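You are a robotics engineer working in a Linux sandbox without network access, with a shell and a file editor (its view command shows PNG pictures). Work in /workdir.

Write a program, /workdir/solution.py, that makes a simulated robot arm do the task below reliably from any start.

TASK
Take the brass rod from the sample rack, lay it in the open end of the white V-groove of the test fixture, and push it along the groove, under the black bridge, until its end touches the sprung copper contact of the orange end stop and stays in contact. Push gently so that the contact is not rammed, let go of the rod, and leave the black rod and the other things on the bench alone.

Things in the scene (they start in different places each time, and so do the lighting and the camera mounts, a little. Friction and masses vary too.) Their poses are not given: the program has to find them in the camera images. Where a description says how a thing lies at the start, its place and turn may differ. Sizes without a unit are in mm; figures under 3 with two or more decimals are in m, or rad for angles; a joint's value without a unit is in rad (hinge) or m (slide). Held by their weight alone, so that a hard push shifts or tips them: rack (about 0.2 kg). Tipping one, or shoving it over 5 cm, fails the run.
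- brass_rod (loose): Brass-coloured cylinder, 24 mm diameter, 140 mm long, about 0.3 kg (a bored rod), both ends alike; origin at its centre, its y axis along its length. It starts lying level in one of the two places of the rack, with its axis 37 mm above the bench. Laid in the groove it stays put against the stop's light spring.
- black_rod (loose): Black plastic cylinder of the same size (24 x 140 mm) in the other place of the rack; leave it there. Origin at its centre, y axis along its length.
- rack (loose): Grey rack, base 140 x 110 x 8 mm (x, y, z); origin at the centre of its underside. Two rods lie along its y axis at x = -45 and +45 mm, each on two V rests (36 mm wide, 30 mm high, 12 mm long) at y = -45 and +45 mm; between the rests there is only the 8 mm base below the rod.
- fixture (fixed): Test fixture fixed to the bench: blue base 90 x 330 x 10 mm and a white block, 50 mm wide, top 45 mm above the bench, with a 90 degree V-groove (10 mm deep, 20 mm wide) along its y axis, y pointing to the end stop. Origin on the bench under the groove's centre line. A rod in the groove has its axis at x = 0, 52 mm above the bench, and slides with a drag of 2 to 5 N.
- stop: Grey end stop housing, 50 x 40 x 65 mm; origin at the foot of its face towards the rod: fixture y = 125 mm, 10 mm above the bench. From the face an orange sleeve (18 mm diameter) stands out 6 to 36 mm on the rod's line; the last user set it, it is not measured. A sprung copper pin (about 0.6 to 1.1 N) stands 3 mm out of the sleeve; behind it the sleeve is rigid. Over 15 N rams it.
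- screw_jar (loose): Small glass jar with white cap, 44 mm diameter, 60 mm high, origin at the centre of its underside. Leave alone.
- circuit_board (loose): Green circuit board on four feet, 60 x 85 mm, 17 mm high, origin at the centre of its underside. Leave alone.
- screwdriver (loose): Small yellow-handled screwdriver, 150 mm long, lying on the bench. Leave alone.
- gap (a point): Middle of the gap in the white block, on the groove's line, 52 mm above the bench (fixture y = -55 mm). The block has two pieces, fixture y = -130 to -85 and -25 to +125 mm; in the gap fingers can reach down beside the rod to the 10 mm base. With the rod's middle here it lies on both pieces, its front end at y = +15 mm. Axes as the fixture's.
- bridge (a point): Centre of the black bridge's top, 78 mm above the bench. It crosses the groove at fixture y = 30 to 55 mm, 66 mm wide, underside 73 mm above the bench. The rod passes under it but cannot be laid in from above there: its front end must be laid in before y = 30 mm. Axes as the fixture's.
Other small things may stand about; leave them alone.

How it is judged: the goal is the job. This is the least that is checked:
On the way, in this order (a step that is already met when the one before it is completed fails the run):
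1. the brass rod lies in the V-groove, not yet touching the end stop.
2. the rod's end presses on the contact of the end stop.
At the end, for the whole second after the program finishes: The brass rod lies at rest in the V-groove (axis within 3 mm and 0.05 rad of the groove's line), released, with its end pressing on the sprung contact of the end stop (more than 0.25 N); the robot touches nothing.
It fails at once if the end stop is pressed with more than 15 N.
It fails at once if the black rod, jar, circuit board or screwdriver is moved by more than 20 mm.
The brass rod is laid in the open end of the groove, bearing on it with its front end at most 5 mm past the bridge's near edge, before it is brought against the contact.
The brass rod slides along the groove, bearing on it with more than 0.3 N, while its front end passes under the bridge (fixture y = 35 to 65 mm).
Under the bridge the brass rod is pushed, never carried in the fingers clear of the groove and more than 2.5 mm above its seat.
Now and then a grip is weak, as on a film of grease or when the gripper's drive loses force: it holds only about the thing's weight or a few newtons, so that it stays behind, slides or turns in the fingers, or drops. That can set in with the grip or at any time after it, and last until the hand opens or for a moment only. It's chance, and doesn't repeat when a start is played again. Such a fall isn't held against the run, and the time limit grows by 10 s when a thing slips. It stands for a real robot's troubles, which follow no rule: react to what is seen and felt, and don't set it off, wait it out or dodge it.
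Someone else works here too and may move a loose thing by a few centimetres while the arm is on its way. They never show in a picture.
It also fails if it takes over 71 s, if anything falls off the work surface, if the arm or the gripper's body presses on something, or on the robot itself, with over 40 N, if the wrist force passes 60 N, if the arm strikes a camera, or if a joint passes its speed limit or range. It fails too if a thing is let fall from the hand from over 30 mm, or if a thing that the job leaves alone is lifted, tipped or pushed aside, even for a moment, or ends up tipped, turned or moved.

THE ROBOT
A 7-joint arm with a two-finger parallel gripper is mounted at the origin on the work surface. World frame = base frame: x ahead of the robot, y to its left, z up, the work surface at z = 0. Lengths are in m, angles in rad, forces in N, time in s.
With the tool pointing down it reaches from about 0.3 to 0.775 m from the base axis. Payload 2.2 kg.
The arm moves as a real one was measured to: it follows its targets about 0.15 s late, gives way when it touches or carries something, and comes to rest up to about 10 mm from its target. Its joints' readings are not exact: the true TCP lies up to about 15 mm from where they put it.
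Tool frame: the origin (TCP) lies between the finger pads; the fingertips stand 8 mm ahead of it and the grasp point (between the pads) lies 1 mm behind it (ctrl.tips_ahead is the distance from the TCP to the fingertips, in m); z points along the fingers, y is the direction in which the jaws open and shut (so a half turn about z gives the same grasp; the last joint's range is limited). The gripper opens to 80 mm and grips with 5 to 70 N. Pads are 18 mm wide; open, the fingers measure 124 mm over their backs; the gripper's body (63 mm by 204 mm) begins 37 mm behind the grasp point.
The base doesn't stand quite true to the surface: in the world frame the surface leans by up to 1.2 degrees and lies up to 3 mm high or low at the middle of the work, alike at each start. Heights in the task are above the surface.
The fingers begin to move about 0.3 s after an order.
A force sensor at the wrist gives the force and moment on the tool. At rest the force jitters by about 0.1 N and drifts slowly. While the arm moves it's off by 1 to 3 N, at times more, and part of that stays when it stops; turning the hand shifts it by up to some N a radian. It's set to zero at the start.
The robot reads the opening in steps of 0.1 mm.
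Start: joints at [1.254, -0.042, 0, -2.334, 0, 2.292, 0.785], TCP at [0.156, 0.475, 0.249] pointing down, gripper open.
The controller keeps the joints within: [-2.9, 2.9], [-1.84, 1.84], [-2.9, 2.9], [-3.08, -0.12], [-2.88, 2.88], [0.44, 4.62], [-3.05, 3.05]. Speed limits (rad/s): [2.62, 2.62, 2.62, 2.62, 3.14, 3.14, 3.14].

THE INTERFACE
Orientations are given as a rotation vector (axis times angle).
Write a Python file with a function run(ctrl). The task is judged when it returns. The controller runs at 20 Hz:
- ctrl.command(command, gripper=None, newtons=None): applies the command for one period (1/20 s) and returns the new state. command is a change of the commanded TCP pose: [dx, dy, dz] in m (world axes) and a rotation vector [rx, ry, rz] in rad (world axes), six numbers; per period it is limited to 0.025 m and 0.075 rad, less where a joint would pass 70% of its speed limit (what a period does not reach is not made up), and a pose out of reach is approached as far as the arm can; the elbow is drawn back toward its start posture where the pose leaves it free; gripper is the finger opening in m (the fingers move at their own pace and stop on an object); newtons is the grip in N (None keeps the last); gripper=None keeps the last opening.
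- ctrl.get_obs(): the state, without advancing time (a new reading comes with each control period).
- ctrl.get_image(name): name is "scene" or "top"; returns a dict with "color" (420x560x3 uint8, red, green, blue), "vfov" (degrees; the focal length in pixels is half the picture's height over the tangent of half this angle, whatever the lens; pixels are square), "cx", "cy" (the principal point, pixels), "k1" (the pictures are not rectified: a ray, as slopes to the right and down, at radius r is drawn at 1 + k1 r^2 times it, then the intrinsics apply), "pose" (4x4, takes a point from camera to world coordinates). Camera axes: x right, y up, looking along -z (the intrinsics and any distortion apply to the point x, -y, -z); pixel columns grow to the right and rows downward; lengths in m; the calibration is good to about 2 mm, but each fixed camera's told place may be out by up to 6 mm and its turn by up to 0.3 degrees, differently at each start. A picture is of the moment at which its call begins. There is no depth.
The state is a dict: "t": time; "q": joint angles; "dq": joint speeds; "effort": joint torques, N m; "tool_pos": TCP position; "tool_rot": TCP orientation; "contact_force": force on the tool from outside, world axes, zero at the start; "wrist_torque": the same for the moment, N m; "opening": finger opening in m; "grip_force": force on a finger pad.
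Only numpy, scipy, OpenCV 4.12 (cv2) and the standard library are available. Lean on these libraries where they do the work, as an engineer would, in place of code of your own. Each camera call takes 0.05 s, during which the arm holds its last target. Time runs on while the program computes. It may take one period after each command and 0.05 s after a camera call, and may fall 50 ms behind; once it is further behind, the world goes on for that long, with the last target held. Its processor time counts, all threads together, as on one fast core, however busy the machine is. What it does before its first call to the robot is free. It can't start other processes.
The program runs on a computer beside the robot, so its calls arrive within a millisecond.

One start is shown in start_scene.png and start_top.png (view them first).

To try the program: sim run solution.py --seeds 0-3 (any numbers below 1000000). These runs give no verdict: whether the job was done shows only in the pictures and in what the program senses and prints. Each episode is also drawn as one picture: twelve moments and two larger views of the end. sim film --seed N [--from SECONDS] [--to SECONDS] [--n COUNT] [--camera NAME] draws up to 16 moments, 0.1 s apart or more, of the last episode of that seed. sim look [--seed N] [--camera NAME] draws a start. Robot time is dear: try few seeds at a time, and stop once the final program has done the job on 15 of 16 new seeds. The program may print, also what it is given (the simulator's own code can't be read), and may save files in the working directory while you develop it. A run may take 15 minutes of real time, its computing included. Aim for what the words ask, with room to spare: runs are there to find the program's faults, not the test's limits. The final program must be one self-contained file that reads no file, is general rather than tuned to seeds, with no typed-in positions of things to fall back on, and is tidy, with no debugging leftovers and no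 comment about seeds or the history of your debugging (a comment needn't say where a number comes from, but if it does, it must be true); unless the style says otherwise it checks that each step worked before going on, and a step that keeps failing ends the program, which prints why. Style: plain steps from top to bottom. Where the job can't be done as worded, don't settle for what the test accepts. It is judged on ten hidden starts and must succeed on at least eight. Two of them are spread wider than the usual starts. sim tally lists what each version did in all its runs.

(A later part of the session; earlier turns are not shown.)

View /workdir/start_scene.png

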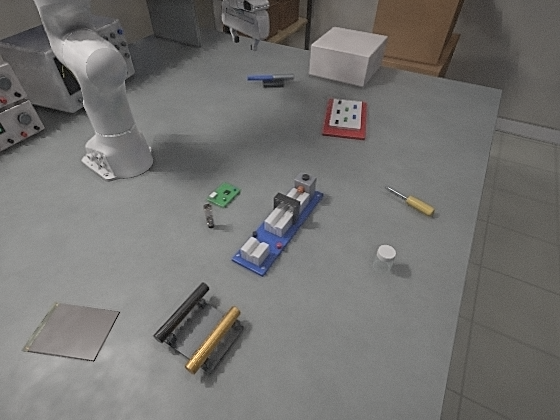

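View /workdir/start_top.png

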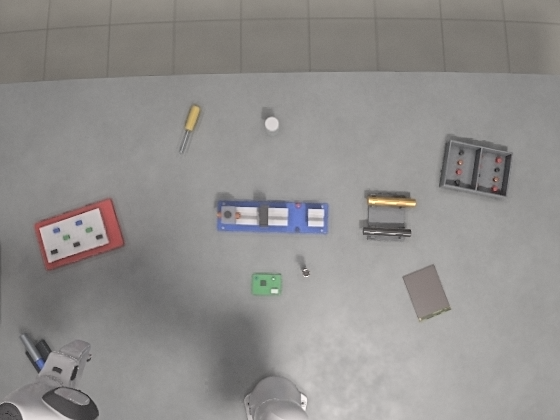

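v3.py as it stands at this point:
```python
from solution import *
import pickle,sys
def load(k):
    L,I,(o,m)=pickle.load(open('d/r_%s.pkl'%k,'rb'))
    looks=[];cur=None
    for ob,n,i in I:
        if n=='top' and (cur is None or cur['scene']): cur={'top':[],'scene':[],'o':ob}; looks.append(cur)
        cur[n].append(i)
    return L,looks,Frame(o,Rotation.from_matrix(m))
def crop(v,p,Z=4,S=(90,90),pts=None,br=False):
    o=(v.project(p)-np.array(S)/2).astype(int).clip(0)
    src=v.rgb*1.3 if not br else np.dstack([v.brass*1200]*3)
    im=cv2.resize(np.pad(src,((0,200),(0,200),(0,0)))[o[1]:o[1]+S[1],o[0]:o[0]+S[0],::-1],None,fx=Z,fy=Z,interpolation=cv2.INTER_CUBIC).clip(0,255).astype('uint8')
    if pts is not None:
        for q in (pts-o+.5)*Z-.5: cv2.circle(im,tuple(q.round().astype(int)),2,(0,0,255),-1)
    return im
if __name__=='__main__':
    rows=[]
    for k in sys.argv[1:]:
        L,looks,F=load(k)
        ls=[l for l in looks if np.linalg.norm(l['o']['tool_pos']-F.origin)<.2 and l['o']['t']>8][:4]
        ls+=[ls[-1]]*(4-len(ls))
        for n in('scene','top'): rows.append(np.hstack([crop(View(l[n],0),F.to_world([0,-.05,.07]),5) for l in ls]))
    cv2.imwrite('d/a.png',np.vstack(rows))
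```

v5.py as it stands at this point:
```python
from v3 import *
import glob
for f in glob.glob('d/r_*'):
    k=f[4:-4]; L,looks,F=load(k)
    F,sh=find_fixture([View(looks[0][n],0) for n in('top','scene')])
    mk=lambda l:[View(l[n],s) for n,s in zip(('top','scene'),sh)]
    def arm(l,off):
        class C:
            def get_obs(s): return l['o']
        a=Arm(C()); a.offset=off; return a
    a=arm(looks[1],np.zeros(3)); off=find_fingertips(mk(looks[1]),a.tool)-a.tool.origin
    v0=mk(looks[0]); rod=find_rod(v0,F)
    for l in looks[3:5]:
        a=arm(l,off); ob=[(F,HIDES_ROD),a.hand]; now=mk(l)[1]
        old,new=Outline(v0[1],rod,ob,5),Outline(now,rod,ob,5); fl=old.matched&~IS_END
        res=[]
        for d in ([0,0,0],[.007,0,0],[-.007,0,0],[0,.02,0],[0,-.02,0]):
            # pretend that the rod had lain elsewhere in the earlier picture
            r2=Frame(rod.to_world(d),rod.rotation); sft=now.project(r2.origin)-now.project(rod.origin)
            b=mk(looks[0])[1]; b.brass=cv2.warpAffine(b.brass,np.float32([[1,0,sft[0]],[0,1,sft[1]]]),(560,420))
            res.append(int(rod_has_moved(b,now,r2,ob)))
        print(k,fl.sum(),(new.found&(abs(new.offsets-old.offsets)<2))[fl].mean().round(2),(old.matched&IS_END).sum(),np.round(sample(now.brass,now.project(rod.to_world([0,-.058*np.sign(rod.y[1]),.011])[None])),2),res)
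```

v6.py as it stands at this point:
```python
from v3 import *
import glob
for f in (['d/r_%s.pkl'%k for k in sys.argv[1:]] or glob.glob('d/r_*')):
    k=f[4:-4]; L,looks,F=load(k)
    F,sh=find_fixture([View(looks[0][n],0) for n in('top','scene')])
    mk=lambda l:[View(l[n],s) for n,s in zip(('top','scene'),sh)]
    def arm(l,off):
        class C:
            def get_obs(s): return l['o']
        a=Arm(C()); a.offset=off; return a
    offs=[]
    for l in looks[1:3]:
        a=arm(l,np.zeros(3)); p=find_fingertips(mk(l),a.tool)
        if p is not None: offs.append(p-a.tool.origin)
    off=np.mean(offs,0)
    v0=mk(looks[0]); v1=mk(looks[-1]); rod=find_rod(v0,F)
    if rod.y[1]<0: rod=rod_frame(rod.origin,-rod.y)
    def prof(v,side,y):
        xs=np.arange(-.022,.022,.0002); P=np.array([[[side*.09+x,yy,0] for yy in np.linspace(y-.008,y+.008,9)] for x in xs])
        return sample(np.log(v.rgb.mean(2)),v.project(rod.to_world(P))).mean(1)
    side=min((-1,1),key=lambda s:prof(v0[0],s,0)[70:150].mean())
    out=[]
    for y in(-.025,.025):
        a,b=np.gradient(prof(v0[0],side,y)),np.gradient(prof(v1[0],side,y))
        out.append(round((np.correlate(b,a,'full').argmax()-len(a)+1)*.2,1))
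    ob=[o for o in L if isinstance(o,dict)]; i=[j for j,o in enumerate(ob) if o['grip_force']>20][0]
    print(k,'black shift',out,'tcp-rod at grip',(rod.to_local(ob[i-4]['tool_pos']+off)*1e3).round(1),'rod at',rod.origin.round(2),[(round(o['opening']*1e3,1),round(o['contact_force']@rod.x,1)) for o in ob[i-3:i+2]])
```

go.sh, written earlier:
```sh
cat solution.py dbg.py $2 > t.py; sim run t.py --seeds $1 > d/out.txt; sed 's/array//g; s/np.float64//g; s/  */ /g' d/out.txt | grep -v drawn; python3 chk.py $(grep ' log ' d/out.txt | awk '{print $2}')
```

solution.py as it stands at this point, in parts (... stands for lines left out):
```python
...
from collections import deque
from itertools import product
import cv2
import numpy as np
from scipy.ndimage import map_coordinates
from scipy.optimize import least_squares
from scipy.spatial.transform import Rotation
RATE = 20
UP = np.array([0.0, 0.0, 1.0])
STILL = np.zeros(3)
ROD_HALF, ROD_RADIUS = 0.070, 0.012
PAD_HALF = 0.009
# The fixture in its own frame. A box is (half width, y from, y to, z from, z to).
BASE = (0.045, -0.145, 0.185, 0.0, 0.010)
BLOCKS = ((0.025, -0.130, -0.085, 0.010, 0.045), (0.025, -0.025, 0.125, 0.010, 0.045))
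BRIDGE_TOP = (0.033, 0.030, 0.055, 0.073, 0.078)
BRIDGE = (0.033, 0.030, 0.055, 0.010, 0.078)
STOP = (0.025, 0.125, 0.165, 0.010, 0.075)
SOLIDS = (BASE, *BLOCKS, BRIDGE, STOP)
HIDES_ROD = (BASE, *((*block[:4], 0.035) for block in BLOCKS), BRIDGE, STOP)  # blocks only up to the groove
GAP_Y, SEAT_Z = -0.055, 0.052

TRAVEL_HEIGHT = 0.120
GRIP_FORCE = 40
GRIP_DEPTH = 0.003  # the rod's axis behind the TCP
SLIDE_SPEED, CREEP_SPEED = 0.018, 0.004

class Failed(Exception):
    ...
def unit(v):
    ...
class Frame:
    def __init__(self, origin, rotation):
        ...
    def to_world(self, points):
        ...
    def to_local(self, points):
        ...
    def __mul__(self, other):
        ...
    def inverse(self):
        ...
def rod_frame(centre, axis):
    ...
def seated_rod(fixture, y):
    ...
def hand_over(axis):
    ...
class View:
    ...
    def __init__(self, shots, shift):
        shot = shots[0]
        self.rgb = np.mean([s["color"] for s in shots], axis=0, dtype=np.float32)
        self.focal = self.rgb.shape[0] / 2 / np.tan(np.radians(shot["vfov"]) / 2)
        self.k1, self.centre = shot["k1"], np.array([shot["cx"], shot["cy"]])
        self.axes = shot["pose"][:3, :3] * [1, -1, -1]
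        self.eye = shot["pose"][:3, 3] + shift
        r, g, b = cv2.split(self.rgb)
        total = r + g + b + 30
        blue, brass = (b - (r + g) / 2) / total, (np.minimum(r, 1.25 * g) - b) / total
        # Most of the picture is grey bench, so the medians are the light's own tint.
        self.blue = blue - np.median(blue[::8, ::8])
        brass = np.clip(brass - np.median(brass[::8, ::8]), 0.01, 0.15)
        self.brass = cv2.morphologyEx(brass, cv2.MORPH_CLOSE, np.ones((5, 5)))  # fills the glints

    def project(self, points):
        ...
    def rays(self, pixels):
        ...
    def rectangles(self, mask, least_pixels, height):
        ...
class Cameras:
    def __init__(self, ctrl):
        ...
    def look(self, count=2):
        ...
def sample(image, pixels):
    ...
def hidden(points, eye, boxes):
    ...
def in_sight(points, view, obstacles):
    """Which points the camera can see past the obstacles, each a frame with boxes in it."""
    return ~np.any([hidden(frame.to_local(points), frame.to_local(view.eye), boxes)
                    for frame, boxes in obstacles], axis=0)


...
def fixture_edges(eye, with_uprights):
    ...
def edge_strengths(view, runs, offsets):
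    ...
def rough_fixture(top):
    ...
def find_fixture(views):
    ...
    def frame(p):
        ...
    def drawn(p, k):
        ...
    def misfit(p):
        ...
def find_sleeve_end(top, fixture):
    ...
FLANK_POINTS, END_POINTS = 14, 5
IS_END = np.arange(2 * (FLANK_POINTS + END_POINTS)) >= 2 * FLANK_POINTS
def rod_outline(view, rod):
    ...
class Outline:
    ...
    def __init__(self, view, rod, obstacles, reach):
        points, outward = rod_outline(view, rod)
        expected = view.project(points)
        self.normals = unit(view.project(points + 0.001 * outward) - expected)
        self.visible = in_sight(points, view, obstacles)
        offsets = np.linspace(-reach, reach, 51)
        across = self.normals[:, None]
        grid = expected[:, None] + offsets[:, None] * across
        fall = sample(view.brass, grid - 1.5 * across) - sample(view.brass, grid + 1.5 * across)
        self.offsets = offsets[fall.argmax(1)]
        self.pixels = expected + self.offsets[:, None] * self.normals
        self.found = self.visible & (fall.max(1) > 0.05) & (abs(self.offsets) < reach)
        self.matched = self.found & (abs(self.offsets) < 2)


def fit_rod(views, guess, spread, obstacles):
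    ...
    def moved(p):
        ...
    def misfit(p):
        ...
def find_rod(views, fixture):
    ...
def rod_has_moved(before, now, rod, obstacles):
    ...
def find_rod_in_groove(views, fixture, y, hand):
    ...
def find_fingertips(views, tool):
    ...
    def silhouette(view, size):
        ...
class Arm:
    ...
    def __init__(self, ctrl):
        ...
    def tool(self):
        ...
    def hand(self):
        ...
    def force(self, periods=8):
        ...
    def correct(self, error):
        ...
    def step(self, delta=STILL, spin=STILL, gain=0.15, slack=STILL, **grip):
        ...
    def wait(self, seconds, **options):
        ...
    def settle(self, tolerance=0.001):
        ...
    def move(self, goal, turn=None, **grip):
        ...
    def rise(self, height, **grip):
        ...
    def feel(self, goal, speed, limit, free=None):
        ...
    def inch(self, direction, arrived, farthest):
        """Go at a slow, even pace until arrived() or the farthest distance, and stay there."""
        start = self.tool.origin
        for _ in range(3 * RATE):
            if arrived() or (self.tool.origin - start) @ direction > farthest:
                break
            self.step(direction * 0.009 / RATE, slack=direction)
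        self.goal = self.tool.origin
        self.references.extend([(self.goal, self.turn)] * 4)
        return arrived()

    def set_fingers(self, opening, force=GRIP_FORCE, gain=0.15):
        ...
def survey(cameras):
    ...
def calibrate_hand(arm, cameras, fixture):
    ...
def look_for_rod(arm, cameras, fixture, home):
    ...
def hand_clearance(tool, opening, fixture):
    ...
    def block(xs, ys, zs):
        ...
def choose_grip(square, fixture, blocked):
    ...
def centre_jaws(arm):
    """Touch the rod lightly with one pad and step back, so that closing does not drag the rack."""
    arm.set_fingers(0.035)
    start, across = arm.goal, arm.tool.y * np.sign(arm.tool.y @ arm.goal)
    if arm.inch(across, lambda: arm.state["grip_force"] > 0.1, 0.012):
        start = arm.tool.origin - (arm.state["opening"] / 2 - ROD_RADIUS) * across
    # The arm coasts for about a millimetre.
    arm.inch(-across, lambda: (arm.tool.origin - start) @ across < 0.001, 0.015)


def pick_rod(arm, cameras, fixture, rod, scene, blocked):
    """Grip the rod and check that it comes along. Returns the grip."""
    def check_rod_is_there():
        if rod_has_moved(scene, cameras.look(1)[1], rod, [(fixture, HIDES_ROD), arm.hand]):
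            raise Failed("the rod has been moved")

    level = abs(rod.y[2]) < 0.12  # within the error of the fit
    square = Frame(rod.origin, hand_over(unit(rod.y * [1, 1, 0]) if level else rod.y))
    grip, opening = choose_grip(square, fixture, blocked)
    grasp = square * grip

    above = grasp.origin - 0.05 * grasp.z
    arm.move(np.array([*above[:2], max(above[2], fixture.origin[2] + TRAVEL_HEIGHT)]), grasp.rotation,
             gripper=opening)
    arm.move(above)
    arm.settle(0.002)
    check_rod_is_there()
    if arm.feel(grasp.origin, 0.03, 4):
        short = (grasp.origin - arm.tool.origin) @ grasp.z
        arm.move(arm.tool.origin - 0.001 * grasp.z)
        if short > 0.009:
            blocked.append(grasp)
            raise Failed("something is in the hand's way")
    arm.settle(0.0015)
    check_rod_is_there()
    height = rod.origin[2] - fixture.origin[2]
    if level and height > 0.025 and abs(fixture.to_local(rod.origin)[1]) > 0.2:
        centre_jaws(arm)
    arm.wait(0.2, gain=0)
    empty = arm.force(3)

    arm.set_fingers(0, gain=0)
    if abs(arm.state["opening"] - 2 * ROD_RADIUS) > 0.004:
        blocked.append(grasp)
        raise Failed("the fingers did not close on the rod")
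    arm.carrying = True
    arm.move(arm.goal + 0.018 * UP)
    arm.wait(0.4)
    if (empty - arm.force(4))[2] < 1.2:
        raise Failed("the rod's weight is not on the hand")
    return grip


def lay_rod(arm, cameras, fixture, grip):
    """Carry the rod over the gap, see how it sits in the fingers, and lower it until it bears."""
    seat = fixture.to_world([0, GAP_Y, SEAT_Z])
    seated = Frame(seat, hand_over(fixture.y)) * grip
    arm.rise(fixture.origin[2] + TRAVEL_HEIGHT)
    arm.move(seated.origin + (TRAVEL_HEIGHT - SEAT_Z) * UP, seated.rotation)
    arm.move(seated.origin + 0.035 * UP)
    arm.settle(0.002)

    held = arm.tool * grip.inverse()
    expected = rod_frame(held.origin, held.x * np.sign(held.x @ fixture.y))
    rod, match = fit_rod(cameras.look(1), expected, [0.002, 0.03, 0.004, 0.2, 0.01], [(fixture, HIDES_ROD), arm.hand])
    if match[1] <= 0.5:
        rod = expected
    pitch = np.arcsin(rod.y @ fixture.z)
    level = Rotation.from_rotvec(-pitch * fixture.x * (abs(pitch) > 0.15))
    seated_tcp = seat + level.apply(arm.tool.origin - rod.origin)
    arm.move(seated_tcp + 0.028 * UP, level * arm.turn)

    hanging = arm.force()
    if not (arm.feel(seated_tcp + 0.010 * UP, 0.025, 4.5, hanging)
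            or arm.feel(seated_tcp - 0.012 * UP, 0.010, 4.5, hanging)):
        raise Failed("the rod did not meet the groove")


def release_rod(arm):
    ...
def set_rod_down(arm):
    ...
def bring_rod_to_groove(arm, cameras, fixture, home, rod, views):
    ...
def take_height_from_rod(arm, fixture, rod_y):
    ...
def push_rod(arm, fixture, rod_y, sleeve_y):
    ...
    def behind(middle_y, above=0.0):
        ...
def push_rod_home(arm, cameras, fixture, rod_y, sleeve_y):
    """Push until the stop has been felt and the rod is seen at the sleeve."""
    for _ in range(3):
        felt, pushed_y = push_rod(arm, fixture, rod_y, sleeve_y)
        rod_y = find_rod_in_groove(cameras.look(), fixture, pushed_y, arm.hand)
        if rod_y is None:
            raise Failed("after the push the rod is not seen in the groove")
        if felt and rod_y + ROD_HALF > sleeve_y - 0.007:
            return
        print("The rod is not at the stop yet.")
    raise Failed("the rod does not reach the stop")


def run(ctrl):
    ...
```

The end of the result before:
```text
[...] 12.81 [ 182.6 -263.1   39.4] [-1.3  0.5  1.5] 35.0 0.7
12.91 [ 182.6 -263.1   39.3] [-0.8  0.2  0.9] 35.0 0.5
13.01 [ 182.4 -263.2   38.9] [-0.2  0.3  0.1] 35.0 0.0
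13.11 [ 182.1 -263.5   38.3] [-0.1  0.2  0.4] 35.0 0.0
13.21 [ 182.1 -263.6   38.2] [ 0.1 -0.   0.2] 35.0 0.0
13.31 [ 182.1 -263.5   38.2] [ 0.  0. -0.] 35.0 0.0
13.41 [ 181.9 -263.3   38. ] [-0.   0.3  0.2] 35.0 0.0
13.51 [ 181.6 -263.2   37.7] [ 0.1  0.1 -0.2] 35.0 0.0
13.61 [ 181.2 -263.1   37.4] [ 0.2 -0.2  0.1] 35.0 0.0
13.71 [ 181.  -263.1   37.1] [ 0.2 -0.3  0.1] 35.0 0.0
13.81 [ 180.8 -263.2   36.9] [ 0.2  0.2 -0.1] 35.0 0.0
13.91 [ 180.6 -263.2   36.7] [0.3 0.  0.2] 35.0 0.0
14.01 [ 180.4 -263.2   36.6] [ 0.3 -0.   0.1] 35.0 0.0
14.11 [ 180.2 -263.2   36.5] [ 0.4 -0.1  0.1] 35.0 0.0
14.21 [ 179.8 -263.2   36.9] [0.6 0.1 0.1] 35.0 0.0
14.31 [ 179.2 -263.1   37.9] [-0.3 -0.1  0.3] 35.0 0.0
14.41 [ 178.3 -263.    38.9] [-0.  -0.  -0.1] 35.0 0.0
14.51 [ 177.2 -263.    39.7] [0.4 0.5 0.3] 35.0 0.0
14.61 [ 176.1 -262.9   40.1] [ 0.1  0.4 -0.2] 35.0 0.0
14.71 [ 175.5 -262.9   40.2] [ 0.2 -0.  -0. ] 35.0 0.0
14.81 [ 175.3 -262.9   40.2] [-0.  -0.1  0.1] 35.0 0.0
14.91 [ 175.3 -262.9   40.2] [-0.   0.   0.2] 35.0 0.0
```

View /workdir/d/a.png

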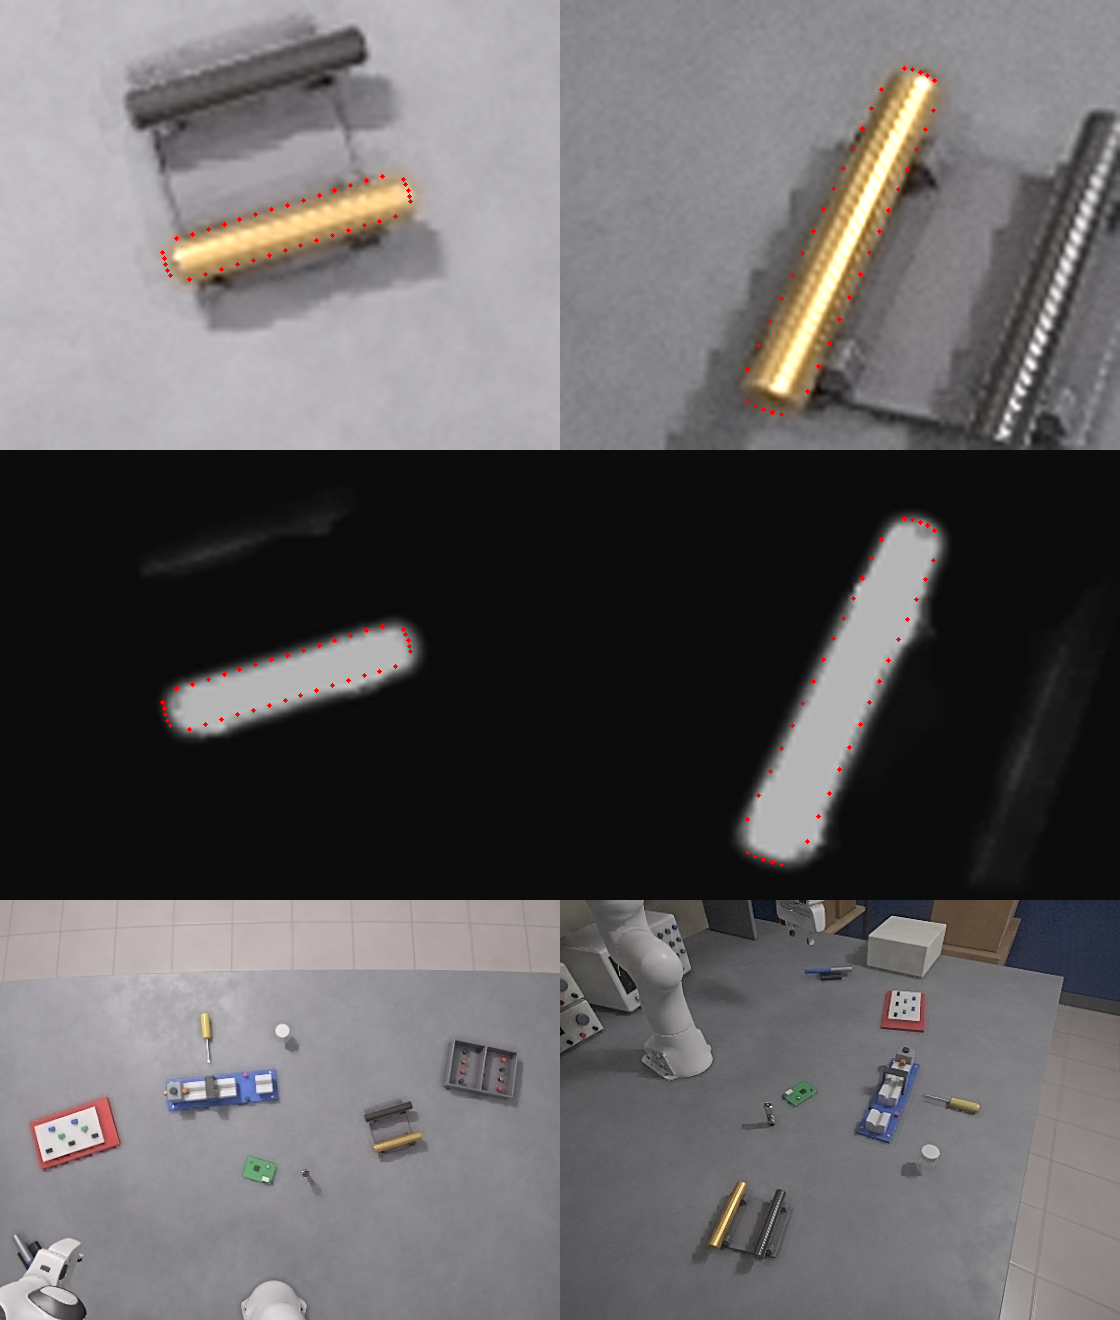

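```bash
cd /workdir; python3 - <<'E'
s=open('solution.py').read()
def rep(a,b):
    global s
    assert s.count(a)==1,(a,s.count(a)); s=s.replace(a,b)
rep("0.01, 0.15)\n","0.01, 0.25)\n")
rep("self.found & (abs(self.offsets) < 2)","self.found & (abs(self.offsets) < 2.5)")
rep("""    return ~np.any([hidden(frame.to_local(points), frame.to_local(view.eye), boxes)
                    for frame, boxes in obstacles], axis=0)
""","""    pixels = view.project(points)
    result = ((pixels > 2) & (pixels < np.array(view.rgb.shape[1::-1]) - 3)).all(1)
    for frame, boxes in obstacles:
        result &= ~hidden(frame.to_local(points), frame.to_local(view.eye), boxes)
    return result
""")
rep("""    height = rod.origin[2] - fixture.origin[2]
    if level and height > 0.025 and abs(fixture.to_local(rod.origin)[1]) > 0.2:
""","""    if level and rod.origin[2] - fixture.origin[2] > 0.025:  # on the bench it would roll from a touch
""")
rep("""    # The arm coasts for about a millimetre.
    arm.inch(-across, lambda: (arm.tool.origin - start) @ across < 0.001, 0.015)""","""    coasting = 0.0017
    arm.inch(-across, lambda: (arm.tool.origin - start) @ across < coasting, 0.015)""")
rep("for _ in range(3 * RATE):","for _ in range(4 * RATE):")
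rep("if felt and rod_y + ROD_HALF > sleeve_y - 0.007:","if felt and min(rod_y, pushed_y) + ROD_HALF > sleeve_y - 0.008:")
rep("""        rod_y = find_rod_in_groove(cameras.look(), fixture, pushed_y, arm.hand)
        if rod_y is None:
            raise Failed("after the push the rod is not seen in the groove")
        if felt and min(rod_y, pushed_y) + ROD_HALF""","""        seen_y = find_rod_in_groove(cameras.look(), fixture, pushed_y, arm.hand)
        if seen_y is None:
            raise Failed("after the push the rod is not seen in the groove")
        rod_y = min(seen_y, pushed_y)
        if felt and rod_y + ROD_HALF""")
open('solution.py','w').write(s)
E
cat > v7.py <<'E'
from v3 import *
import glob, solution as S
fr=S.fit_rod
def f(v,g,*a):
    r=fr(v,g,*a); print('    ',(F.to_local(r[0].origin)*1e3).round(1),(r[0].y@F.matrix).round(3),np.round(r[1],2)); return r
S.fit_rod=f
for fn in glob.glob('d/r_*'):
    k=fn[4:-4]; L,looks,F=load(k)
    F,sh=find_fixture([View(looks[0][n],0) for n in('top','scene')])
    mk=lambda l:[View(l[n],s) for n,s in zip(('top','scene'),sh)]
    def arm(l,off):
        class C:
            def get_obs(s): return l['o']
        a=Arm(C()); a.offset=off; return a
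    a=arm(looks[1],np.zeros(3)); off=find_fingertips(mk(looks[1]),a.tool)-a.tool.origin
    print(k,round(find_sleeve_end(mk(looks[0])[0],F),3)); find_rod(mk(looks[0]),F)
    sy=find_sleeve_end(mk(looks[0])[0],F)
    if abs(F.to_local(arm(looks[-1],off).tool.origin)[0])<.03:
        find_rod_in_groove(mk(looks[-3]),F,GAP_Y,arm(looks[-3],off).hand); find_rod_in_groove(mk(looks[-2]),F,sy-.07,arm(looks[-2],off).hand)
E
python3 v7.py; python3 v5.py 2>/dev/null
```

```text
477888 0.115
     [-132.6 -525.5   38.1] [-0.367  0.927 -0.071] [0.98 0.98]
     [ -0.4 -54.5  51.6] [-0.001  1.     0.003] [0.89 0.96]
     [-0.4 55.7 51.3] [0.005 1.    0.005] [0.83 0.9 ]
469973 0.118
     [  23.  -387.    34.5] [ 0.088  0.993 -0.078] [0.98 0.95]
     [ -0.9 -55.6  51.7] [0.011 1.    0.002] [0.91 0.97]
     [-0.8 55.8 52.1] [ 0.009  1.    -0.001] [0.5  0.92]
449964 0.112
     [-200.9 -466.2   35.5] [-0.204  0.977 -0.057] [0.95 0.95]
     [  0.5 -55.5  51.6] [0.001 1.    0.002] [0.89 0.96]
     [-0.2 58.  52. ] [ 0.004  1.    -0.   ] [0.2  0.88]
462970 0.093
     [ 129.3 -398.5   36. ] [-0.369  0.928 -0.056] [0.98 0.92]
     [ -1.6 -49.1  52.2] [-0.006  1.     0.001] [0.5  0.92]
     [-1.  32.4 52.1] [-0.001  1.     0.   ] [0.5  0.86]
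482611 0.113
     [  56.2 -385.9   34.3] [-0.191  0.978 -0.086] [0.98 0.98]
     [-131.6  605.1   19.4] [0.933 0.359 0.035] [0.65 0.15]
     [ -1.2 -55.2  51.5] [0.009 1.    0.003] [0.89 0.93]
     [-0.2 56.6 52.1] [ 0.008  1.    -0.   ] [0.83 0.91]
477324 0.111
     [ 172.9 -257.5   36.7] [-0.004  1.    -0.022] [0.98 0.98]
     [ -0.5 -55.8  52.1] [-0.009  1.     0.001] [0.5  0.96]
     [-0.5 54.6 51.7] [0.022 1.    0.002] [0.95 0.88]
455440 0.114
     [-104.8 -354.8   33.6] [0.409 0.912 0.031] [0.98 0.98]
     [ -2.2 -55.1  51.9] [-0.005  1.     0.002] [0.86 0.92]
     [-1.2 55.8 51.9] [0.034 0.999 0.002] [0.9  0.91]
456942 0.107
     [  86.4 -268.9   35.5] [-0.284  0.955 -0.084] [0.98 0.98]
     [ -0.7 -53.9  51.6] [-0.004  1.     0.002] [0.71 0.96]
     [ 0.5 55.1 52. ] [ 0.001  1.    -0.   ] [0.95 0.33]
445503 0.103
     [-325.3 -437.6   42.9] [ 0.161  0.987 -0.023] [0.98 0.98]
     [ -1.5 -40.6  52.1] [-0.002  1.    -0.   ] [0.98 0.95]
     [-0.2 40.5 52. ] [ 0.  1. -0.] [0.5  0.92]
446565 0.099
     [ 103.2 -365.6   31.9] [-0.248  0.968 -0.048] [0.95 0.98]
477888 13 0.92 5 [0.18] [0, 1, 1, 1, 0]
477888 9 1.0 5 [0.18] [0, 1, 1, 1, 0]
469973 13 0.92 5 [0.21] [0, 1, 1, 1, 0]
469973 8 1.0 5 [0.19] [0, 1, 1, 1, 0]
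449964 12 1.0 5 [0.19] [0, 1, 1, 1, 0]
449964 7 0.86 5 [0.19] [0, 1, 1, 1, 1]
462970 13 1.0 5 [0.18] [0, 1, 1, 1, 0]
462970 9 0.89 5 [0.17] [0, 1, 1, 1, 0]
482611 13 1.0 5 [0.21] [0, 1, 1, 1, 0]
482611 9 0.78 5 [0.21] [0, 1, 1, 1, 0]
477324 12 0.83 5 [0.2] [0, 1, 1, 1, 0]
477324 8 0.62 5 [0.21] [0, 1, 1, 1, 0]
455440 10 1.0 10 [0.18] [0, 1, 1, 1, 1]
455440 0 nan 0 [0.18] [0, 0, 0, 0, 1]
456942 14 1.0 5 [0.2] [0, 1, 1, 1, 0]
456942 9 1.0 5 [0.2] [0, 1, 1, 1, 0]
445503 15 1.0 5 [0.18] [0, 1, 1, 1, 0]
445503 9 1.0 5 [0.17] [0, 1, 1, 1, 0]
446565 15 1.0 5 [0.16] [0, 1, 1, 1, 0]
446565 9 1.0 5 [0.16] [0, 1, 1, 1, 0]
```

```bash
cd /workdir; sed -i 's/0.01, 0.25)$/0.01, 0.16)/; s/(abs(self.offsets) < 2.5)/(abs(self.offsets) < 3)/; s/f_scale=0.7/f_scale=1.2/' solution.py; python3 v7.py; python3 v5.py 2>/dev/null
```

```text
477888 0.115
     [-132.3 -525.6   37.8] [-0.365  0.93  -0.037] [0.98 0.98]
     [ -0.3 -54.8  51.4] [-0.005  1.     0.004] [0.89 0.96]
     [-0.4 56.2 51.2] [0.006 1.    0.007] [0.83 0.9 ]
469973 0.118
     [  23.3 -386.9   34.8] [ 0.1    0.995 -0.006] [0.98 0.98]
     [ -0.9 -56.1  51.6] [0.008 1.    0.003] [0.91 0.97]
     [ 0.2 50.8 52. ] [ 0.009  1.    -0.001] [0.5  0.93]
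449964 0.112
     [-201.  -466.2   35.3] [-0.19   0.982  0.001] [0.98 0.98]
     [  0.4 -55.8  51.7] [-0.002  1.     0.002] [0.89 0.96]
     [-0.2 57.9 52. ] [ 0.004  1.    -0.   ] [0.2  0.88]
462970 0.093
     [ 129.5 -398.7   35.9] [-0.366  0.93  -0.043] [0.98 0.98]
     [ -1.5 -49.1  52.2] [-0.004  1.     0.   ] [0.5  0.96]
     [-0.3 32.5 52.1] [-0.001  1.     0.   ] [0.5  0.93]
482611 0.113
     [  56.6 -386.1   34.3] [-0.189  0.981 -0.053] [0.98 0.98]
     [-127.3  593.7   38.7] [0.942 0.225 0.249] [0.7  0.12]
     [ -0.9 -55.7  51.5] [0.004 1.    0.003] [0.89 0.96]
     [-0.1 56.8 52.1] [ 0.006  1.    -0.   ] [0.83 0.91]
477324 0.111
     [ 172.9 -257.3   36.9] [0.003 1.    0.03 ] [0.98 0.98]
     [ -1.1 -56.9  52.2] [-0.004  1.     0.   ] [0.5  0.96]
     [ 0.  54.  51.4] [0.012 1.    0.004] [0.95 0.88]
455440 0.114
     [-104.5 -354.7   33.4] [0.409 0.913 0.02 ] [0.98 0.98]
     [ -1.3 -56.4  51.5] [0.005 1.    0.002] [0.86 0.96]
     [-0.1 55.7 51.5] [0.002 1.    0.004] [0.9  0.91]
456942 0.107
     [  86.5 -268.9   36.7] [-0.276  0.961 -0.017] [0.98 0.98]
     [ -0.7 -54.5  51.5] [0.004 1.    0.001] [0.71 0.96]
     [ 0.5 56.6 51.9] [-0.002  1.     0.001] [0.93 0.33]
445503 0.103
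     [-325.5 -437.6   42.5] [ 0.163  0.987 -0.009] [0.98 0.98]
     [ -0.9 -40.2  51.8] [-0.003  1.     0.001] [0.98 0.98]
     [-0.1 40.4 52. ] [ 0.  1. -0.] [0.5  0.92]
446565 0.099
     [ 104.5 -365.6   33. ] [-0.249  0.967 -0.049] [0.98 0.98]
477888 13 1.0 5 [0.16] [0, 1, 1, 1, 0]
477888 9 1.0 5 [0.16] [0, 1, 1, 1, 0]
469973 14 1.0 5 [0.16] [0, 1, 1, 1, 0]
469973 9 1.0 5 [0.16] [0, 1, 1, 1, 0]
449964 13 1.0 5 [0.16] [0, 1, 1, 1, 1]
449964 8 1.0 5 [0.16] [0, 1, 1, 1, 1]
462970 14 1.0 5 [0.16] [0, 1, 1, 1, 0]
462970 9 1.0 5 [0.16] [0, 1, 1, 1, 0]
482611 14 1.0 5 [0.16] [0, 1, 1, 1, 0]
482611 9 1.0 5 [0.16] [0, 1, 1, 1, 0]
477324 12 0.83 5 [0.16] [0, 1, 1, 1, 0]
477324 8 0.75 5 [0.16] [0, 1, 1, 1, 0]
455440 10 1.0 10 [0.16] [0, 1, 1, 1, 1]
455440 0 nan 0 [0.16] [0, 0, 0, 0, 1]
456942 14 1.0 5 [0.16] [0, 1, 1, 1, 0]
456942 9 1.0 5 [0.16] [0, 1, 1, 1, 0]
445503 15 1.0 5 [0.16] [0, 1, 1, 1, 0]
445503 9 1.0 5 [0.16] [0, 1, 1, 1, 0]
446565 15 1.0 5 [0.15] [0, 1, 1, 1, 0]
446565 9 1.0 5 [0.15] [0, 1, 1, 1, 0]
```

```bash
cd /workdir; python3 - <<'E'
s=open('solution.py').read()
a=s.index("HIDES_ROD = "); b=s.index("GAP_Y, SEAT_Z")
s=s[:a]+'''# The rod shows down to the groove's bottom, and cannot be told by colour from the sleeve near it.
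NEAR_SLEEVE = (0.016, 0.078, 0.125, 0.035, 0.068)
HIDES_ROD = (BASE, *((*block[:4], 0.035) for block in BLOCKS), BRIDGE, STOP, NEAR_SLEEVE)
'''+s[b:]
open('solution.py','w').write(s)
E
python3 v7.py | awk 'NR%4==0 || 1' | grep -A0 -E '^\s+\[ ?-?[01]\.[0-9]? +[2-6][0-9]\.'; sh go.sh 30-37 | grep -v find_fingertips;  python3 v6.py $(grep ' log ' d/out.txt | awk '{print $2}') 2>/dev/null| sed 's/np.float64//g'
```

View /workdir/d/a.png

```text
     [ 0.1 50.7 52. ] [-0.001  1.     0.   ] [0.5 0.9]
--
     [ 0.2 50.8 52. ] [ 0.009  1.    -0.001] [0.5  0.93]
--
     [-0.2 57.9 52. ] [ 0.004  1.    -0.   ] [0.5  0.88]
--
     [-0.3 32.5 52.1] [-0.001  1.     0.   ] [0.5  0.93]
--
     [-0.3 56.5 52.1] [ 0.001  1.    -0.   ] [0.5  0.91]
--
     [ 0.1 46.4 52. ] [ 0.004  1.    -0.   ] [0.83 0.89]
--
     [ 0.3 52.2 52. ] [-0.004  1.     0.   ] [0.5  0.91]
--
     [ 0.4 38.8 52. ] [-0.001  1.     0.   ] [0.75 0.9 ]
--
     [-0.1 40.4 52. ] [ 0.  1. -0.] [0.5  0.92]
seed 30: ran (42.28 s, 0.12 s of it while the program computed)
 peaks (forces smoothed over 0.04 s; joint_speed as a share of its limit): {'wrist_N': 6.56, 'joint_speed': 0.42}
 printed:
 0.4 fit_rod (([ 568.7, -278.9, 34.9]), 'd', ([-0.4, 1.3, 6.2]), ([ 0.486, 0.874, -0.016]), ([0.98, 0.98]))
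 0.4 survey (([491.7, 37.1, -6.3]), ([-0.017, -0.002, 0.056]), 'sleeve', (0.11200000000000003))
 grip dF [-0.5 0.6 0.7] dp [0. 0.9 0.2]
 16.2 pick_rod (([ 60.1, -321.5, 51.2]), ([-0.3, 0. , -4. ]), ([-0.059, -0.019, -0.01 ]), 0.0232, 40.0, (([0. , 0. , 0.003]), ([0., 0., 0.])))
 18.8 fit_rod (([ -1.6, -53.7, 87.1]), 'd', ([-0.7, 1.2, -0.7]), ([-0.062, 0.998, -0.007]), ([0.86, 0.94]))
 21.1 lay_rod (([ 0.2, -56.2, 50.6]), ([-2.4, 0.2, 0.8]), ([0.093, 0.564, 0.037]), 0.0232, 40.0, None)
 22.7 fit_rod (([ -0. , -60.1, 51.9]), 'd', ([-0. , -5.1, -0.1]), ([-0.058, 0.998, -0.016]), ([0.86, 0.96]))
 26.5 take_height_from_rod [-6.5 4. -9.1]
 40.7 push_rod (([ 10.9, -50.4, 119.1]), ([-0.1, 1.1, 0.3]), ([-0.024, 0.001, 0.004]), 0.0004, 0.0, (np.True_, (0.043672670152315525)))
 40.9 fit_rod (([-0.3, 49.2, 52.1]), 'd', ([-0.3, 5.5, 0.1]), ([-0.047, 0.999, -0.017]), ([0.75, 0.88]))
 Done: the rod lies in the groove against the stop.
 log 459008
seed 31: ran (40.53 s, 0.12 s of it while the program computed)
 peaks (forces smoothed over 0.04 s; joint_speed as a share of its limit): {'wrist_N': 6.23, 'joint_speed': 0.4}
 printed:
 0.4 fit_rod (([ 582.3, -273.3, 42.5]), 'd', ([-1.4, 4.7, 4.2]), ([ 0.028, 0.997, -0.065]), ([0.98, 0.98]))
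 0.4 survey (([617.9, 87.4, 3.4]), ([-0.012, -0.005, -0.019]), 'sleeve', (0.09200000000000001))
 grip dF [-0.1 0.9 0.7] dp [-0.3 0.7 0.3]
 15.7 pick_rod (([ -28.4, -362. , 50.2]), ([-0.3, -0.2, -2.6]), ([-0.053, 0.025, -0.007]), 0.0232, 40.0, (([0. , 0. , 0.003]), ([0., 0., 0.])))
 18.5 fit_rod (([ -1.3, -55.3, 86.8]), 'd', ([-1.1, -1.2, 0.3]), ([ 0.02 , 0.998, -0.054]), ([0.89, 0.94]))
 20.9 lay_rod (([ 1. , -53.8, 49. ]), ([-1.6, -0.5, 1.9]), ([0. , 0.303, 0.2 ]), 0.0232, 40.0, None)
 22.5 fit_rod (([ -0.7, -55.4, 51.8]), 'd', ([-0.7, -0.4, -0.2]), ([ 0.017, 1. , -0.01 ]), ([0.89, 0.96]))
 26.5 take_height_from_rod [-2. 2.8 -0.8]
 38.9 push_rod (([ 11.6, -69.6, 115.4]), ([ 0.7, -0.4, 1.9]), ([-0.033, 0.007, -0.012]), 0.0004, 0.0, (np.True_, (0.023130747767260436)))
 39.1 fit_rod (([ 0. , 30.5, 52.1]), 'd', ([0. , 7.3, 0.1]), ([ 0.037, 0.999, -0.012]), ([0.33, 0.88]))
 Done: the rod lies in the groove against the stop.
 log 457257
seed 32: ran (39.88 s, 0.12 s of it while the program computed)
 peaks (forces smoothed over 0.04 s; joint_speed as a share of its limit): {'wrist_N': 6.49, 'joint_speed': 0.67}
 printed:
 0.4 fit_rod (([ 608. , -338.3, 31.7]), 'd', ([-0.8, 2.3, 4.6]), ([-0.329, 0.944, -0.006]), ([0.98, 0.98]))
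 0.4 survey (([565.2, 122.3, -7.9]), ([-0.006, 0.007, -0.109]), 'sleeve', (0.10500000000000002))
 grip dF [ 0.1 0. -0.8] dp [ 0.1 0. -0.1]
 13.9 pick_rod (([ 93.1, -456.2, 49.2]), ([-0. , 0.3, -2.1]), ([-0.063, 0.046, -0.001]), 0.0228, 40.0, (([0. , 0. , 0.003]), ([0., 0., 0.])))
 17.4 fit_rod (([ -0.5, -53.2, 90.3]), 'd', ([-1.3, 1.7, 2.1]), ([ 0.115, 0.987, -0.116]), ([0.89, 0.94]))
 20.1 lay_rod (([ 0.5, -56.8, 43.8]), ([-3.1, -0.6, 2.2]), ([0.065, 0.61 , 0.061]), 0.0228, 39.9, None)
 21.7 fit_rod (([ -0.4, -55.7, 51.8]), 'd', ([-0.4, -0.7, -0.2]), ([ 0.116, 0.993, -0.005]), ([0.89, 0.96]))
 25.6 take_height_from_rod [ -9.2 9.1 -11.8]
 38.3 push_rod (([ 7.6, -57.2, 115.7]), ([0.3, 1.4, 0.5]), ([-0.01 , -0.005, -0.009]), 0.0004, 0.0, (np.True_, (0.0340439352343374)))
 38.5 fit_rod (([ 0.1, 40.5, 52. ]), 'd', ([0.1, 6.5, 0. ]), ([ 0.109, 0.994, -0.006]), ([0.5 , 0.91]))
 Done: the rod lies in the groove against the stop.
 log 471135
seed 33: ran (42.88 s, 0.13 s of it while the program computed)
 peaks (forces smoothed over 0.04 s; joint_speed as a share of its limit): {'wrist_N': 6.77, 'joint_speed': 0.5}
 printed:
 0.4 fit_rod (([ 569.9, -338.3, 38.5]), 'd', ([-1.8, 1.2, 7. ]), ([ 0.146, 0.989, -0.027]), ([0.98, 0.98]))
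 0.4 survey (([556.6, 156.9, -3.6]), ([-0.006, -0.006, -0.155]), 'sleeve', (0.11300000000000003))
 grip dF [-0.2 0.8 0.5] dp [-0.1 0.4 0.3]
 15.9 pick_rod (([ 89.1, -488. , 52.3]), ([-0.3, 0. , -2.9]), ([-0.063, 0.058, -0.012]), 0.0232, 40.0, (([0. , 0. , 0.003]), ([0., 0., 0.])))
 19.2 fit_rod (([ -0.9, -53.4, 88.1]), 'd', ([-0.2, 0.5, 0.8]), ([ 0.153, 0.984, -0.086]), ([0.89, 0.94]))
 21.7 lay_rod (([ -0.6, -55.1, 47. ]), ([-2.5, -0.3, 1.8]), ([0.15 , 0.52 , 0.192]), 0.0232, 40.0, None)
 23.3 fit_rod (([ -0.6, -55.1, 52. ]), 'd', ([-0.6, -0.1, 0. ]), ([ 0.145, 0.989, -0.005]), ([0.91, 0.96]))
 27.2 take_height_from_rod [-6.3 3.6 -7. ]
 41.3 push_rod (([ 10.4, -46.5, 116. ]), ([-0.3, -0.4, 0.4]), ([-0.026, 0.004, 0.004]), 0.0004, 0.0, (np.True_, (0.04333051440234156)))
 41.5 fit_rod (([-1.5, 52.7, 52.2]), 'd', ([-1.5, 9.4, 0.2]), ([ 0.159, 0.987, -0.006]), ([0.5 , 0.91]))
 Done: the rod lies in the groove against the stop.
 log 476306
seed 34: ran (41.62 s, 0.17 s of it while the program computed)
 peaks (forces smoothed over 0.04 s; joint_speed as a share of its limit): {'wrist_N': 7.39, 'joint_speed': 0.69}
 printed:
 0.4 fit_rod (([ 464.1, -247.7, 42.2]), 'd', ([0.2, 1.9, 5.2]), ([-0.324, 0.943, -0.076]), ([0.98, 0.98]))
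 0.4 survey (([470.1, 98.8, 2. ]), ([-0.018, 0.001, 0.095]), 'sleeve', (0.119))
 grip dF [ 0.2 0.6 -1. ] dp [ 0.1 0.2 -0.1]
 14.1 pick_rod (([ -38.8, -347.2, 43.9]), ([-0.2, 0.6, -4. ]), ([-0.037, 0.039, 0.002]), 0.0232, 40.0, (([0. , 0. , 0.003]), ([0., 0., 0.])))
 16.8 fit_rod (([ -1.3, -52.5, 86.5]), 'd', ([-0.6, 2. , 0.4]), ([-0.09 , 0.994, -0.069]), ([0.89, 0.94]))
 19.4 lay_rod (([ -0.2, -56.9, 46.4]), ([-3.7, -0.1, 1.5]), ([0.055, 0.999, 0.12 ]), 0.0232, 40.0, None)
 21.0 fit_rod (([ -1. , -56.1, 51.5]), 'd', ([-1. , -1.1, -0.5]), ([-0.092, 0.996, -0.014]), ([0.89, 0.96]))
 25.0 take_height_from_rod [-6.1 0.8 0.1]
 40.0 push_rod (([ 12.9, -40.7, 112.2]), ([-0.6, -1.6, -0.8]), ([-0.011, -0.003, 0.004]), 0.0004, 0.0, (np.True_, (0.05308834450016758)))
 40.2 fit_rod (([-0.6, 54.5, 52.1]), 'd', ([-0.6, 1.4, 0.1]), ([-0.089, 0.996, -0.018]), ([0.5 , 0.88]))
 Done: the rod lies in the groove against the stop.
 log 456222
seed 35: ran (39.21 s, 0.11 s of it while the program computed)
 peaks (forces smoothed over 0.04 s; joint_speed as a share of its limit): {'wrist_N': 6.62, 'joint_speed': 0.7}
 printed:
 0.4 fit_rod (([ 373.6, -255.4, 31.5]), 'd', ([0.2, 1.4, 6. ]), ([-0.207, 0.978, 0.004]), ([0.98, 0.98]))
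 0.4 survey (([447. , 139.8, -9.5]), ([-0.009, -0.008, 0.271]), 'sleeve', (0.09200000000000001))
 grip dF [ 0.2 0. -1. ] dp [-0.1 0.1 -0.1]
 14.3 pick_rod (([-174.9, -363. , 52. ]), ([ 0. , 0.1, -3.9]), ([-0.065, 0.027, -0.013]), 0.0232, 39.9, (([0. , 0. , 0.003]), ([0., 0., 0.])))
 18.0 fit_rod (([ 2.1, -51.6, 85.1]), 'd', ([-0.1, 4.4, 0.1]), ([-0.265, 0.963, -0.048]), ([0.89, 0.94]))
 20.3 lay_rod (([ 0.1, -59.3, 48.4]), ([-2.5, 0.1, 0.7]), ([-0.077, 0.546, -0.019]), 0.0232, 39.9, None)
 21.9 fit_rod (([ -0.3, -55.1, 51.1]), 'd', ([-0.3, -0.1, -0.9]), ([-0.256, 0.967, -0.004]), ([0.89, 0.96]))
 25.6 take_height_from_rod [ -6.6 1.8 -11.8]
 37.6 push_rod (([ 12. , -74.1, 118.6]), ([0.2, 0.4, 0.6]), ([-0.035, 0.011, -0.004]), 0.0004, 0.0, (np.True_, (0.02043968984576136)))
 37.8 fit_rod (([-0.2, 27.8, 52. ]), 'd', ([-0.2, 7.4, 0. ]), ([-0.264, 0.964, -0.009]), ([0.5, 0.9]))
 Done: the rod lies in the groove against the stop.
 log 472400
seed 36: ran (39.93 s, 0.18 s of it while the program computed)
 peaks (forces smoothed over 0.04 s; joint_speed as a share of its limit): {'wrist_N': 7.3, 'joint_speed': 0.55}
 printed:
 0.4 fit_rod (([ 470. , -158.7, 39. ]), 'd', ([1.6, 1.1, 3.9]), ([-0.626, 0.779, -0.027]), ([0.98, 0.98]))
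 0.4 survey (([6.337e+02, 5.100e+01, 1.000e-01]), ([-0.016, 0.004, -0.061]), 'sleeve', (0.09800000000000002))
 grip dF [-0.4 -0.1 -1.1] dp [-0. 0.2 -0.1]
 14.3 pick_rod (([-146.8, -221.5, 46.5]), ([ 0.1, 0.1, -2.9]), ([-0.075, -0.01 , -0.006]), 0.0232, 39.9, (([0. , 0. , 0.003]), ([0., 0., 0.])))
 18.0 fit_rod (([ 1.8, -60.1, 83.8]), 'd', ([-0.2, -5.3, 0.1]), ([ 0.07 , 0.993, -0.097]), ([0.86, 0.95]))
 20.1 lay_rod (([ 1.7, -49.8, 53.1]), ([ 1.2, -0.1, 1.5]), ([-0.178, -0.233, 0.186]), 0.0232, 40.0, None)
 21.7 fit_rod (([ -0.3, -50.5, 52.2]), 'd', ([-0.3, 4.5, 0.2]), ([ 0.065, 0.998, -0.017]), ([0.86, 0.96]))
 25.7 take_height_from_rod [-3.4 1.4 -4.3]
 38.3 push_rod (([ 11.3, -65.9, 115.4]), ([ 0.8, -1.6, 1.2]), ([-0.018, 0.006, -0.005]), 0.0004, 0.0, (np.True_, (0.02724344541226046)))
 38.5 fit_rod (([ 1.3, 33.1, 52. ]), 'd', ([1.3, 5.8, 0. ]), ([ 0.068, 0.998, -0.016]), ([0.5 , 0.86]))
 Done: the rod lies in the groove against the stop.
 log 474640
seed 37: ran (41.93 s, 0.13 s of it while the program computed)
 peaks (forces smoothed over 0.04 s; joint_speed as a share of its limit): {'wrist_N': 11.63, 'joint_speed': 0.35}
 printed:
 0.4 fit_rod (([ 464.8, -370.7, 41.5]), 'd', ([-2.7, 4.6, 12.2]), ([ 0.661, 0.75 , -0.031]), ([0.98, 0.98]))
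 0.4 survey (([526.8, 128.4, -5.7]), ([-0.016, 0.009, 0.127]), 'sleeve', (0.09600000000000002))
 grip dF [0.1 1.1 0.7] dp [0. 0.8 0.3]
 16.2 pick_rod (([-124.2, -489.1, 53.9]), ([-0.1, 0.1, -2.4]), ([-0.027, 0.009, 0.012]), 0.0232, 40.0, (([0. , 0. , 0.003]), ([0., 0., 0.])))
 19.5 fit_rod (([ -1.1, -54.9, 86.7]), 'd', ([-0.1, -0.5, -0.6]), ([-0.136, 0.991, 0.011]), ([0.89, 0.94]))
 21.3 lay_rod (([ 1.1, -54.4, 55.3]), ([-1.6, -0.1, 3.5]), ([ 0.06 , 0.361, -0.105]), 0.0232, 39.9, None)
 22.9 fit_rod (([ -0.4, -54.3, 52.6]), 'd', ([-0.4, 0.7, 0.6]), ([-0.12 , 0.993, -0.021]), ([0.89, 0.96]))
 26.7 take_height_from_rod [ 0.6 2.6 -8.2]
 40.3 push_rod (([ 11.2, -68. , 117.1]), ([0.5, 0.8, 0.3]), ([-0.012, 0.009, -0.007]), 0.0004, 0.0, (np.True_, (0.025362778588912817)))
 40.5 fit_rod (([-0.9, 31.4, 52.1]), 'd', ([-0.9, 6.1, 0.1]), ([-0.115, 0.993, -0.017]), ([0.75, 0.88]))
 Done: the rod lies in the groove against the stop.
 log 454630
8 run
459008 dq [0.6 0.5 0.3 0.8 1.3 0.4 0.7] at 6.525
457257 dq [0.8 0.5 0.5 0.4 1.2 0.4 1.1] at 6.475
471135 dq [1.2 0.5 0.8 0.9 1.8 0.8 2.1] at 6.125
476306 dq [0.9 0.4 0.5 0.6 1.6 0.5 1.4] at 7.0333
456222 dq [0.8 0.5 0.6 0.3 2.1 0.6 2.2] at 6.1667
472400 dq [0.6 0.6 0.4 0.3 2.1 0.7 2.2] at 7.0583
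474640 dq [0.8 0.5 0.7 0.6 1.4 0.5 1.7] at 6.7833
454630 dq [0.6 0.4 0.3 0.4 1.1 0.4 0.7] at 6.7333
459008 black shift [(-1.0), (-0.6)] tcp-rod at grip [-1.2 -0.2 -1.2] rod at [ 0.57 -0.28  0.03] [(32.9, (-0.1)), (28.8, (-0.0)), (24.2, (2.2)), (23.2, (0.6)), (23.2, (0.5))]
457257 black shift [(-0.2), (-0.2)] tcp-rod at grip [-1.4  0.7 -2.3] rod at [ 0.58 -0.27  0.04] [(32.9, (-0.0)), (28.8, (0.0)), (24.2, (3.2)), (23.2, (0.7)), (23.2, (0.7))]
471135 black shift [(0.6), (0.8)] tcp-rod at grip [-2.7 -1.  -5.6] rod at [ 0.61 -0.34  0.03] [(32.9, (0.2)), (28.8, (0.2)), (24.2, (-2.4)), (22.8, (0.1)), (22.8, (0.0))]
476306 black shift [(0.8), (1.0)] tcp-rod at grip [-0.8 -0.4 -5.1] rod at [ 0.57 -0.34  0.04] [(32.9, (-0.0)), (28.8, (0.0)), (24.2, (-1.6)), (23.2, (0.8)), (23.2, (0.9))]
456222 black shift [(0.4), (0.6)] tcp-rod at grip [-2.4  0.8 -5.2] rod at [ 0.46 -0.25  0.04] [(32.9, (0.2)), (28.8, (0.2)), (24.2, (-3.2)), (23.2, (0.2)), (23.2, (0.4))]
472400 black shift [(0.4), (0.8)] tcp-rod at grip [-0.4 -0.8 -5.1] rod at [ 0.37 -0.26  0.03] [(32.9, (0.1)), (28.8, (0.1)), (24.2, (-3.5)), (23.2, (0.2)), (23.2, (0.2))]
474640 black shift [(0.4), (0.6)] tcp-rod at grip [ 0.4 -0.5 -4. ] rod at [ 0.47 -0.16  0.04] [(32.9, (0.3)), (28.8, (0.2)), (24.2, (-2.3)), (23.2, (0.3)), (23.2, (0.4))]
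454630 black shift [(-0.8), (-0.6)] tcp-rod at grip [-0.4 -0.3 -0.8] rod at [ 0.46 -0.37  0.04] [(32.9, (-0.0)), (28.8, (-0.1)), (24.2, (4.2)), (23.2, (1.3)), (23.2, (1.2))]
```

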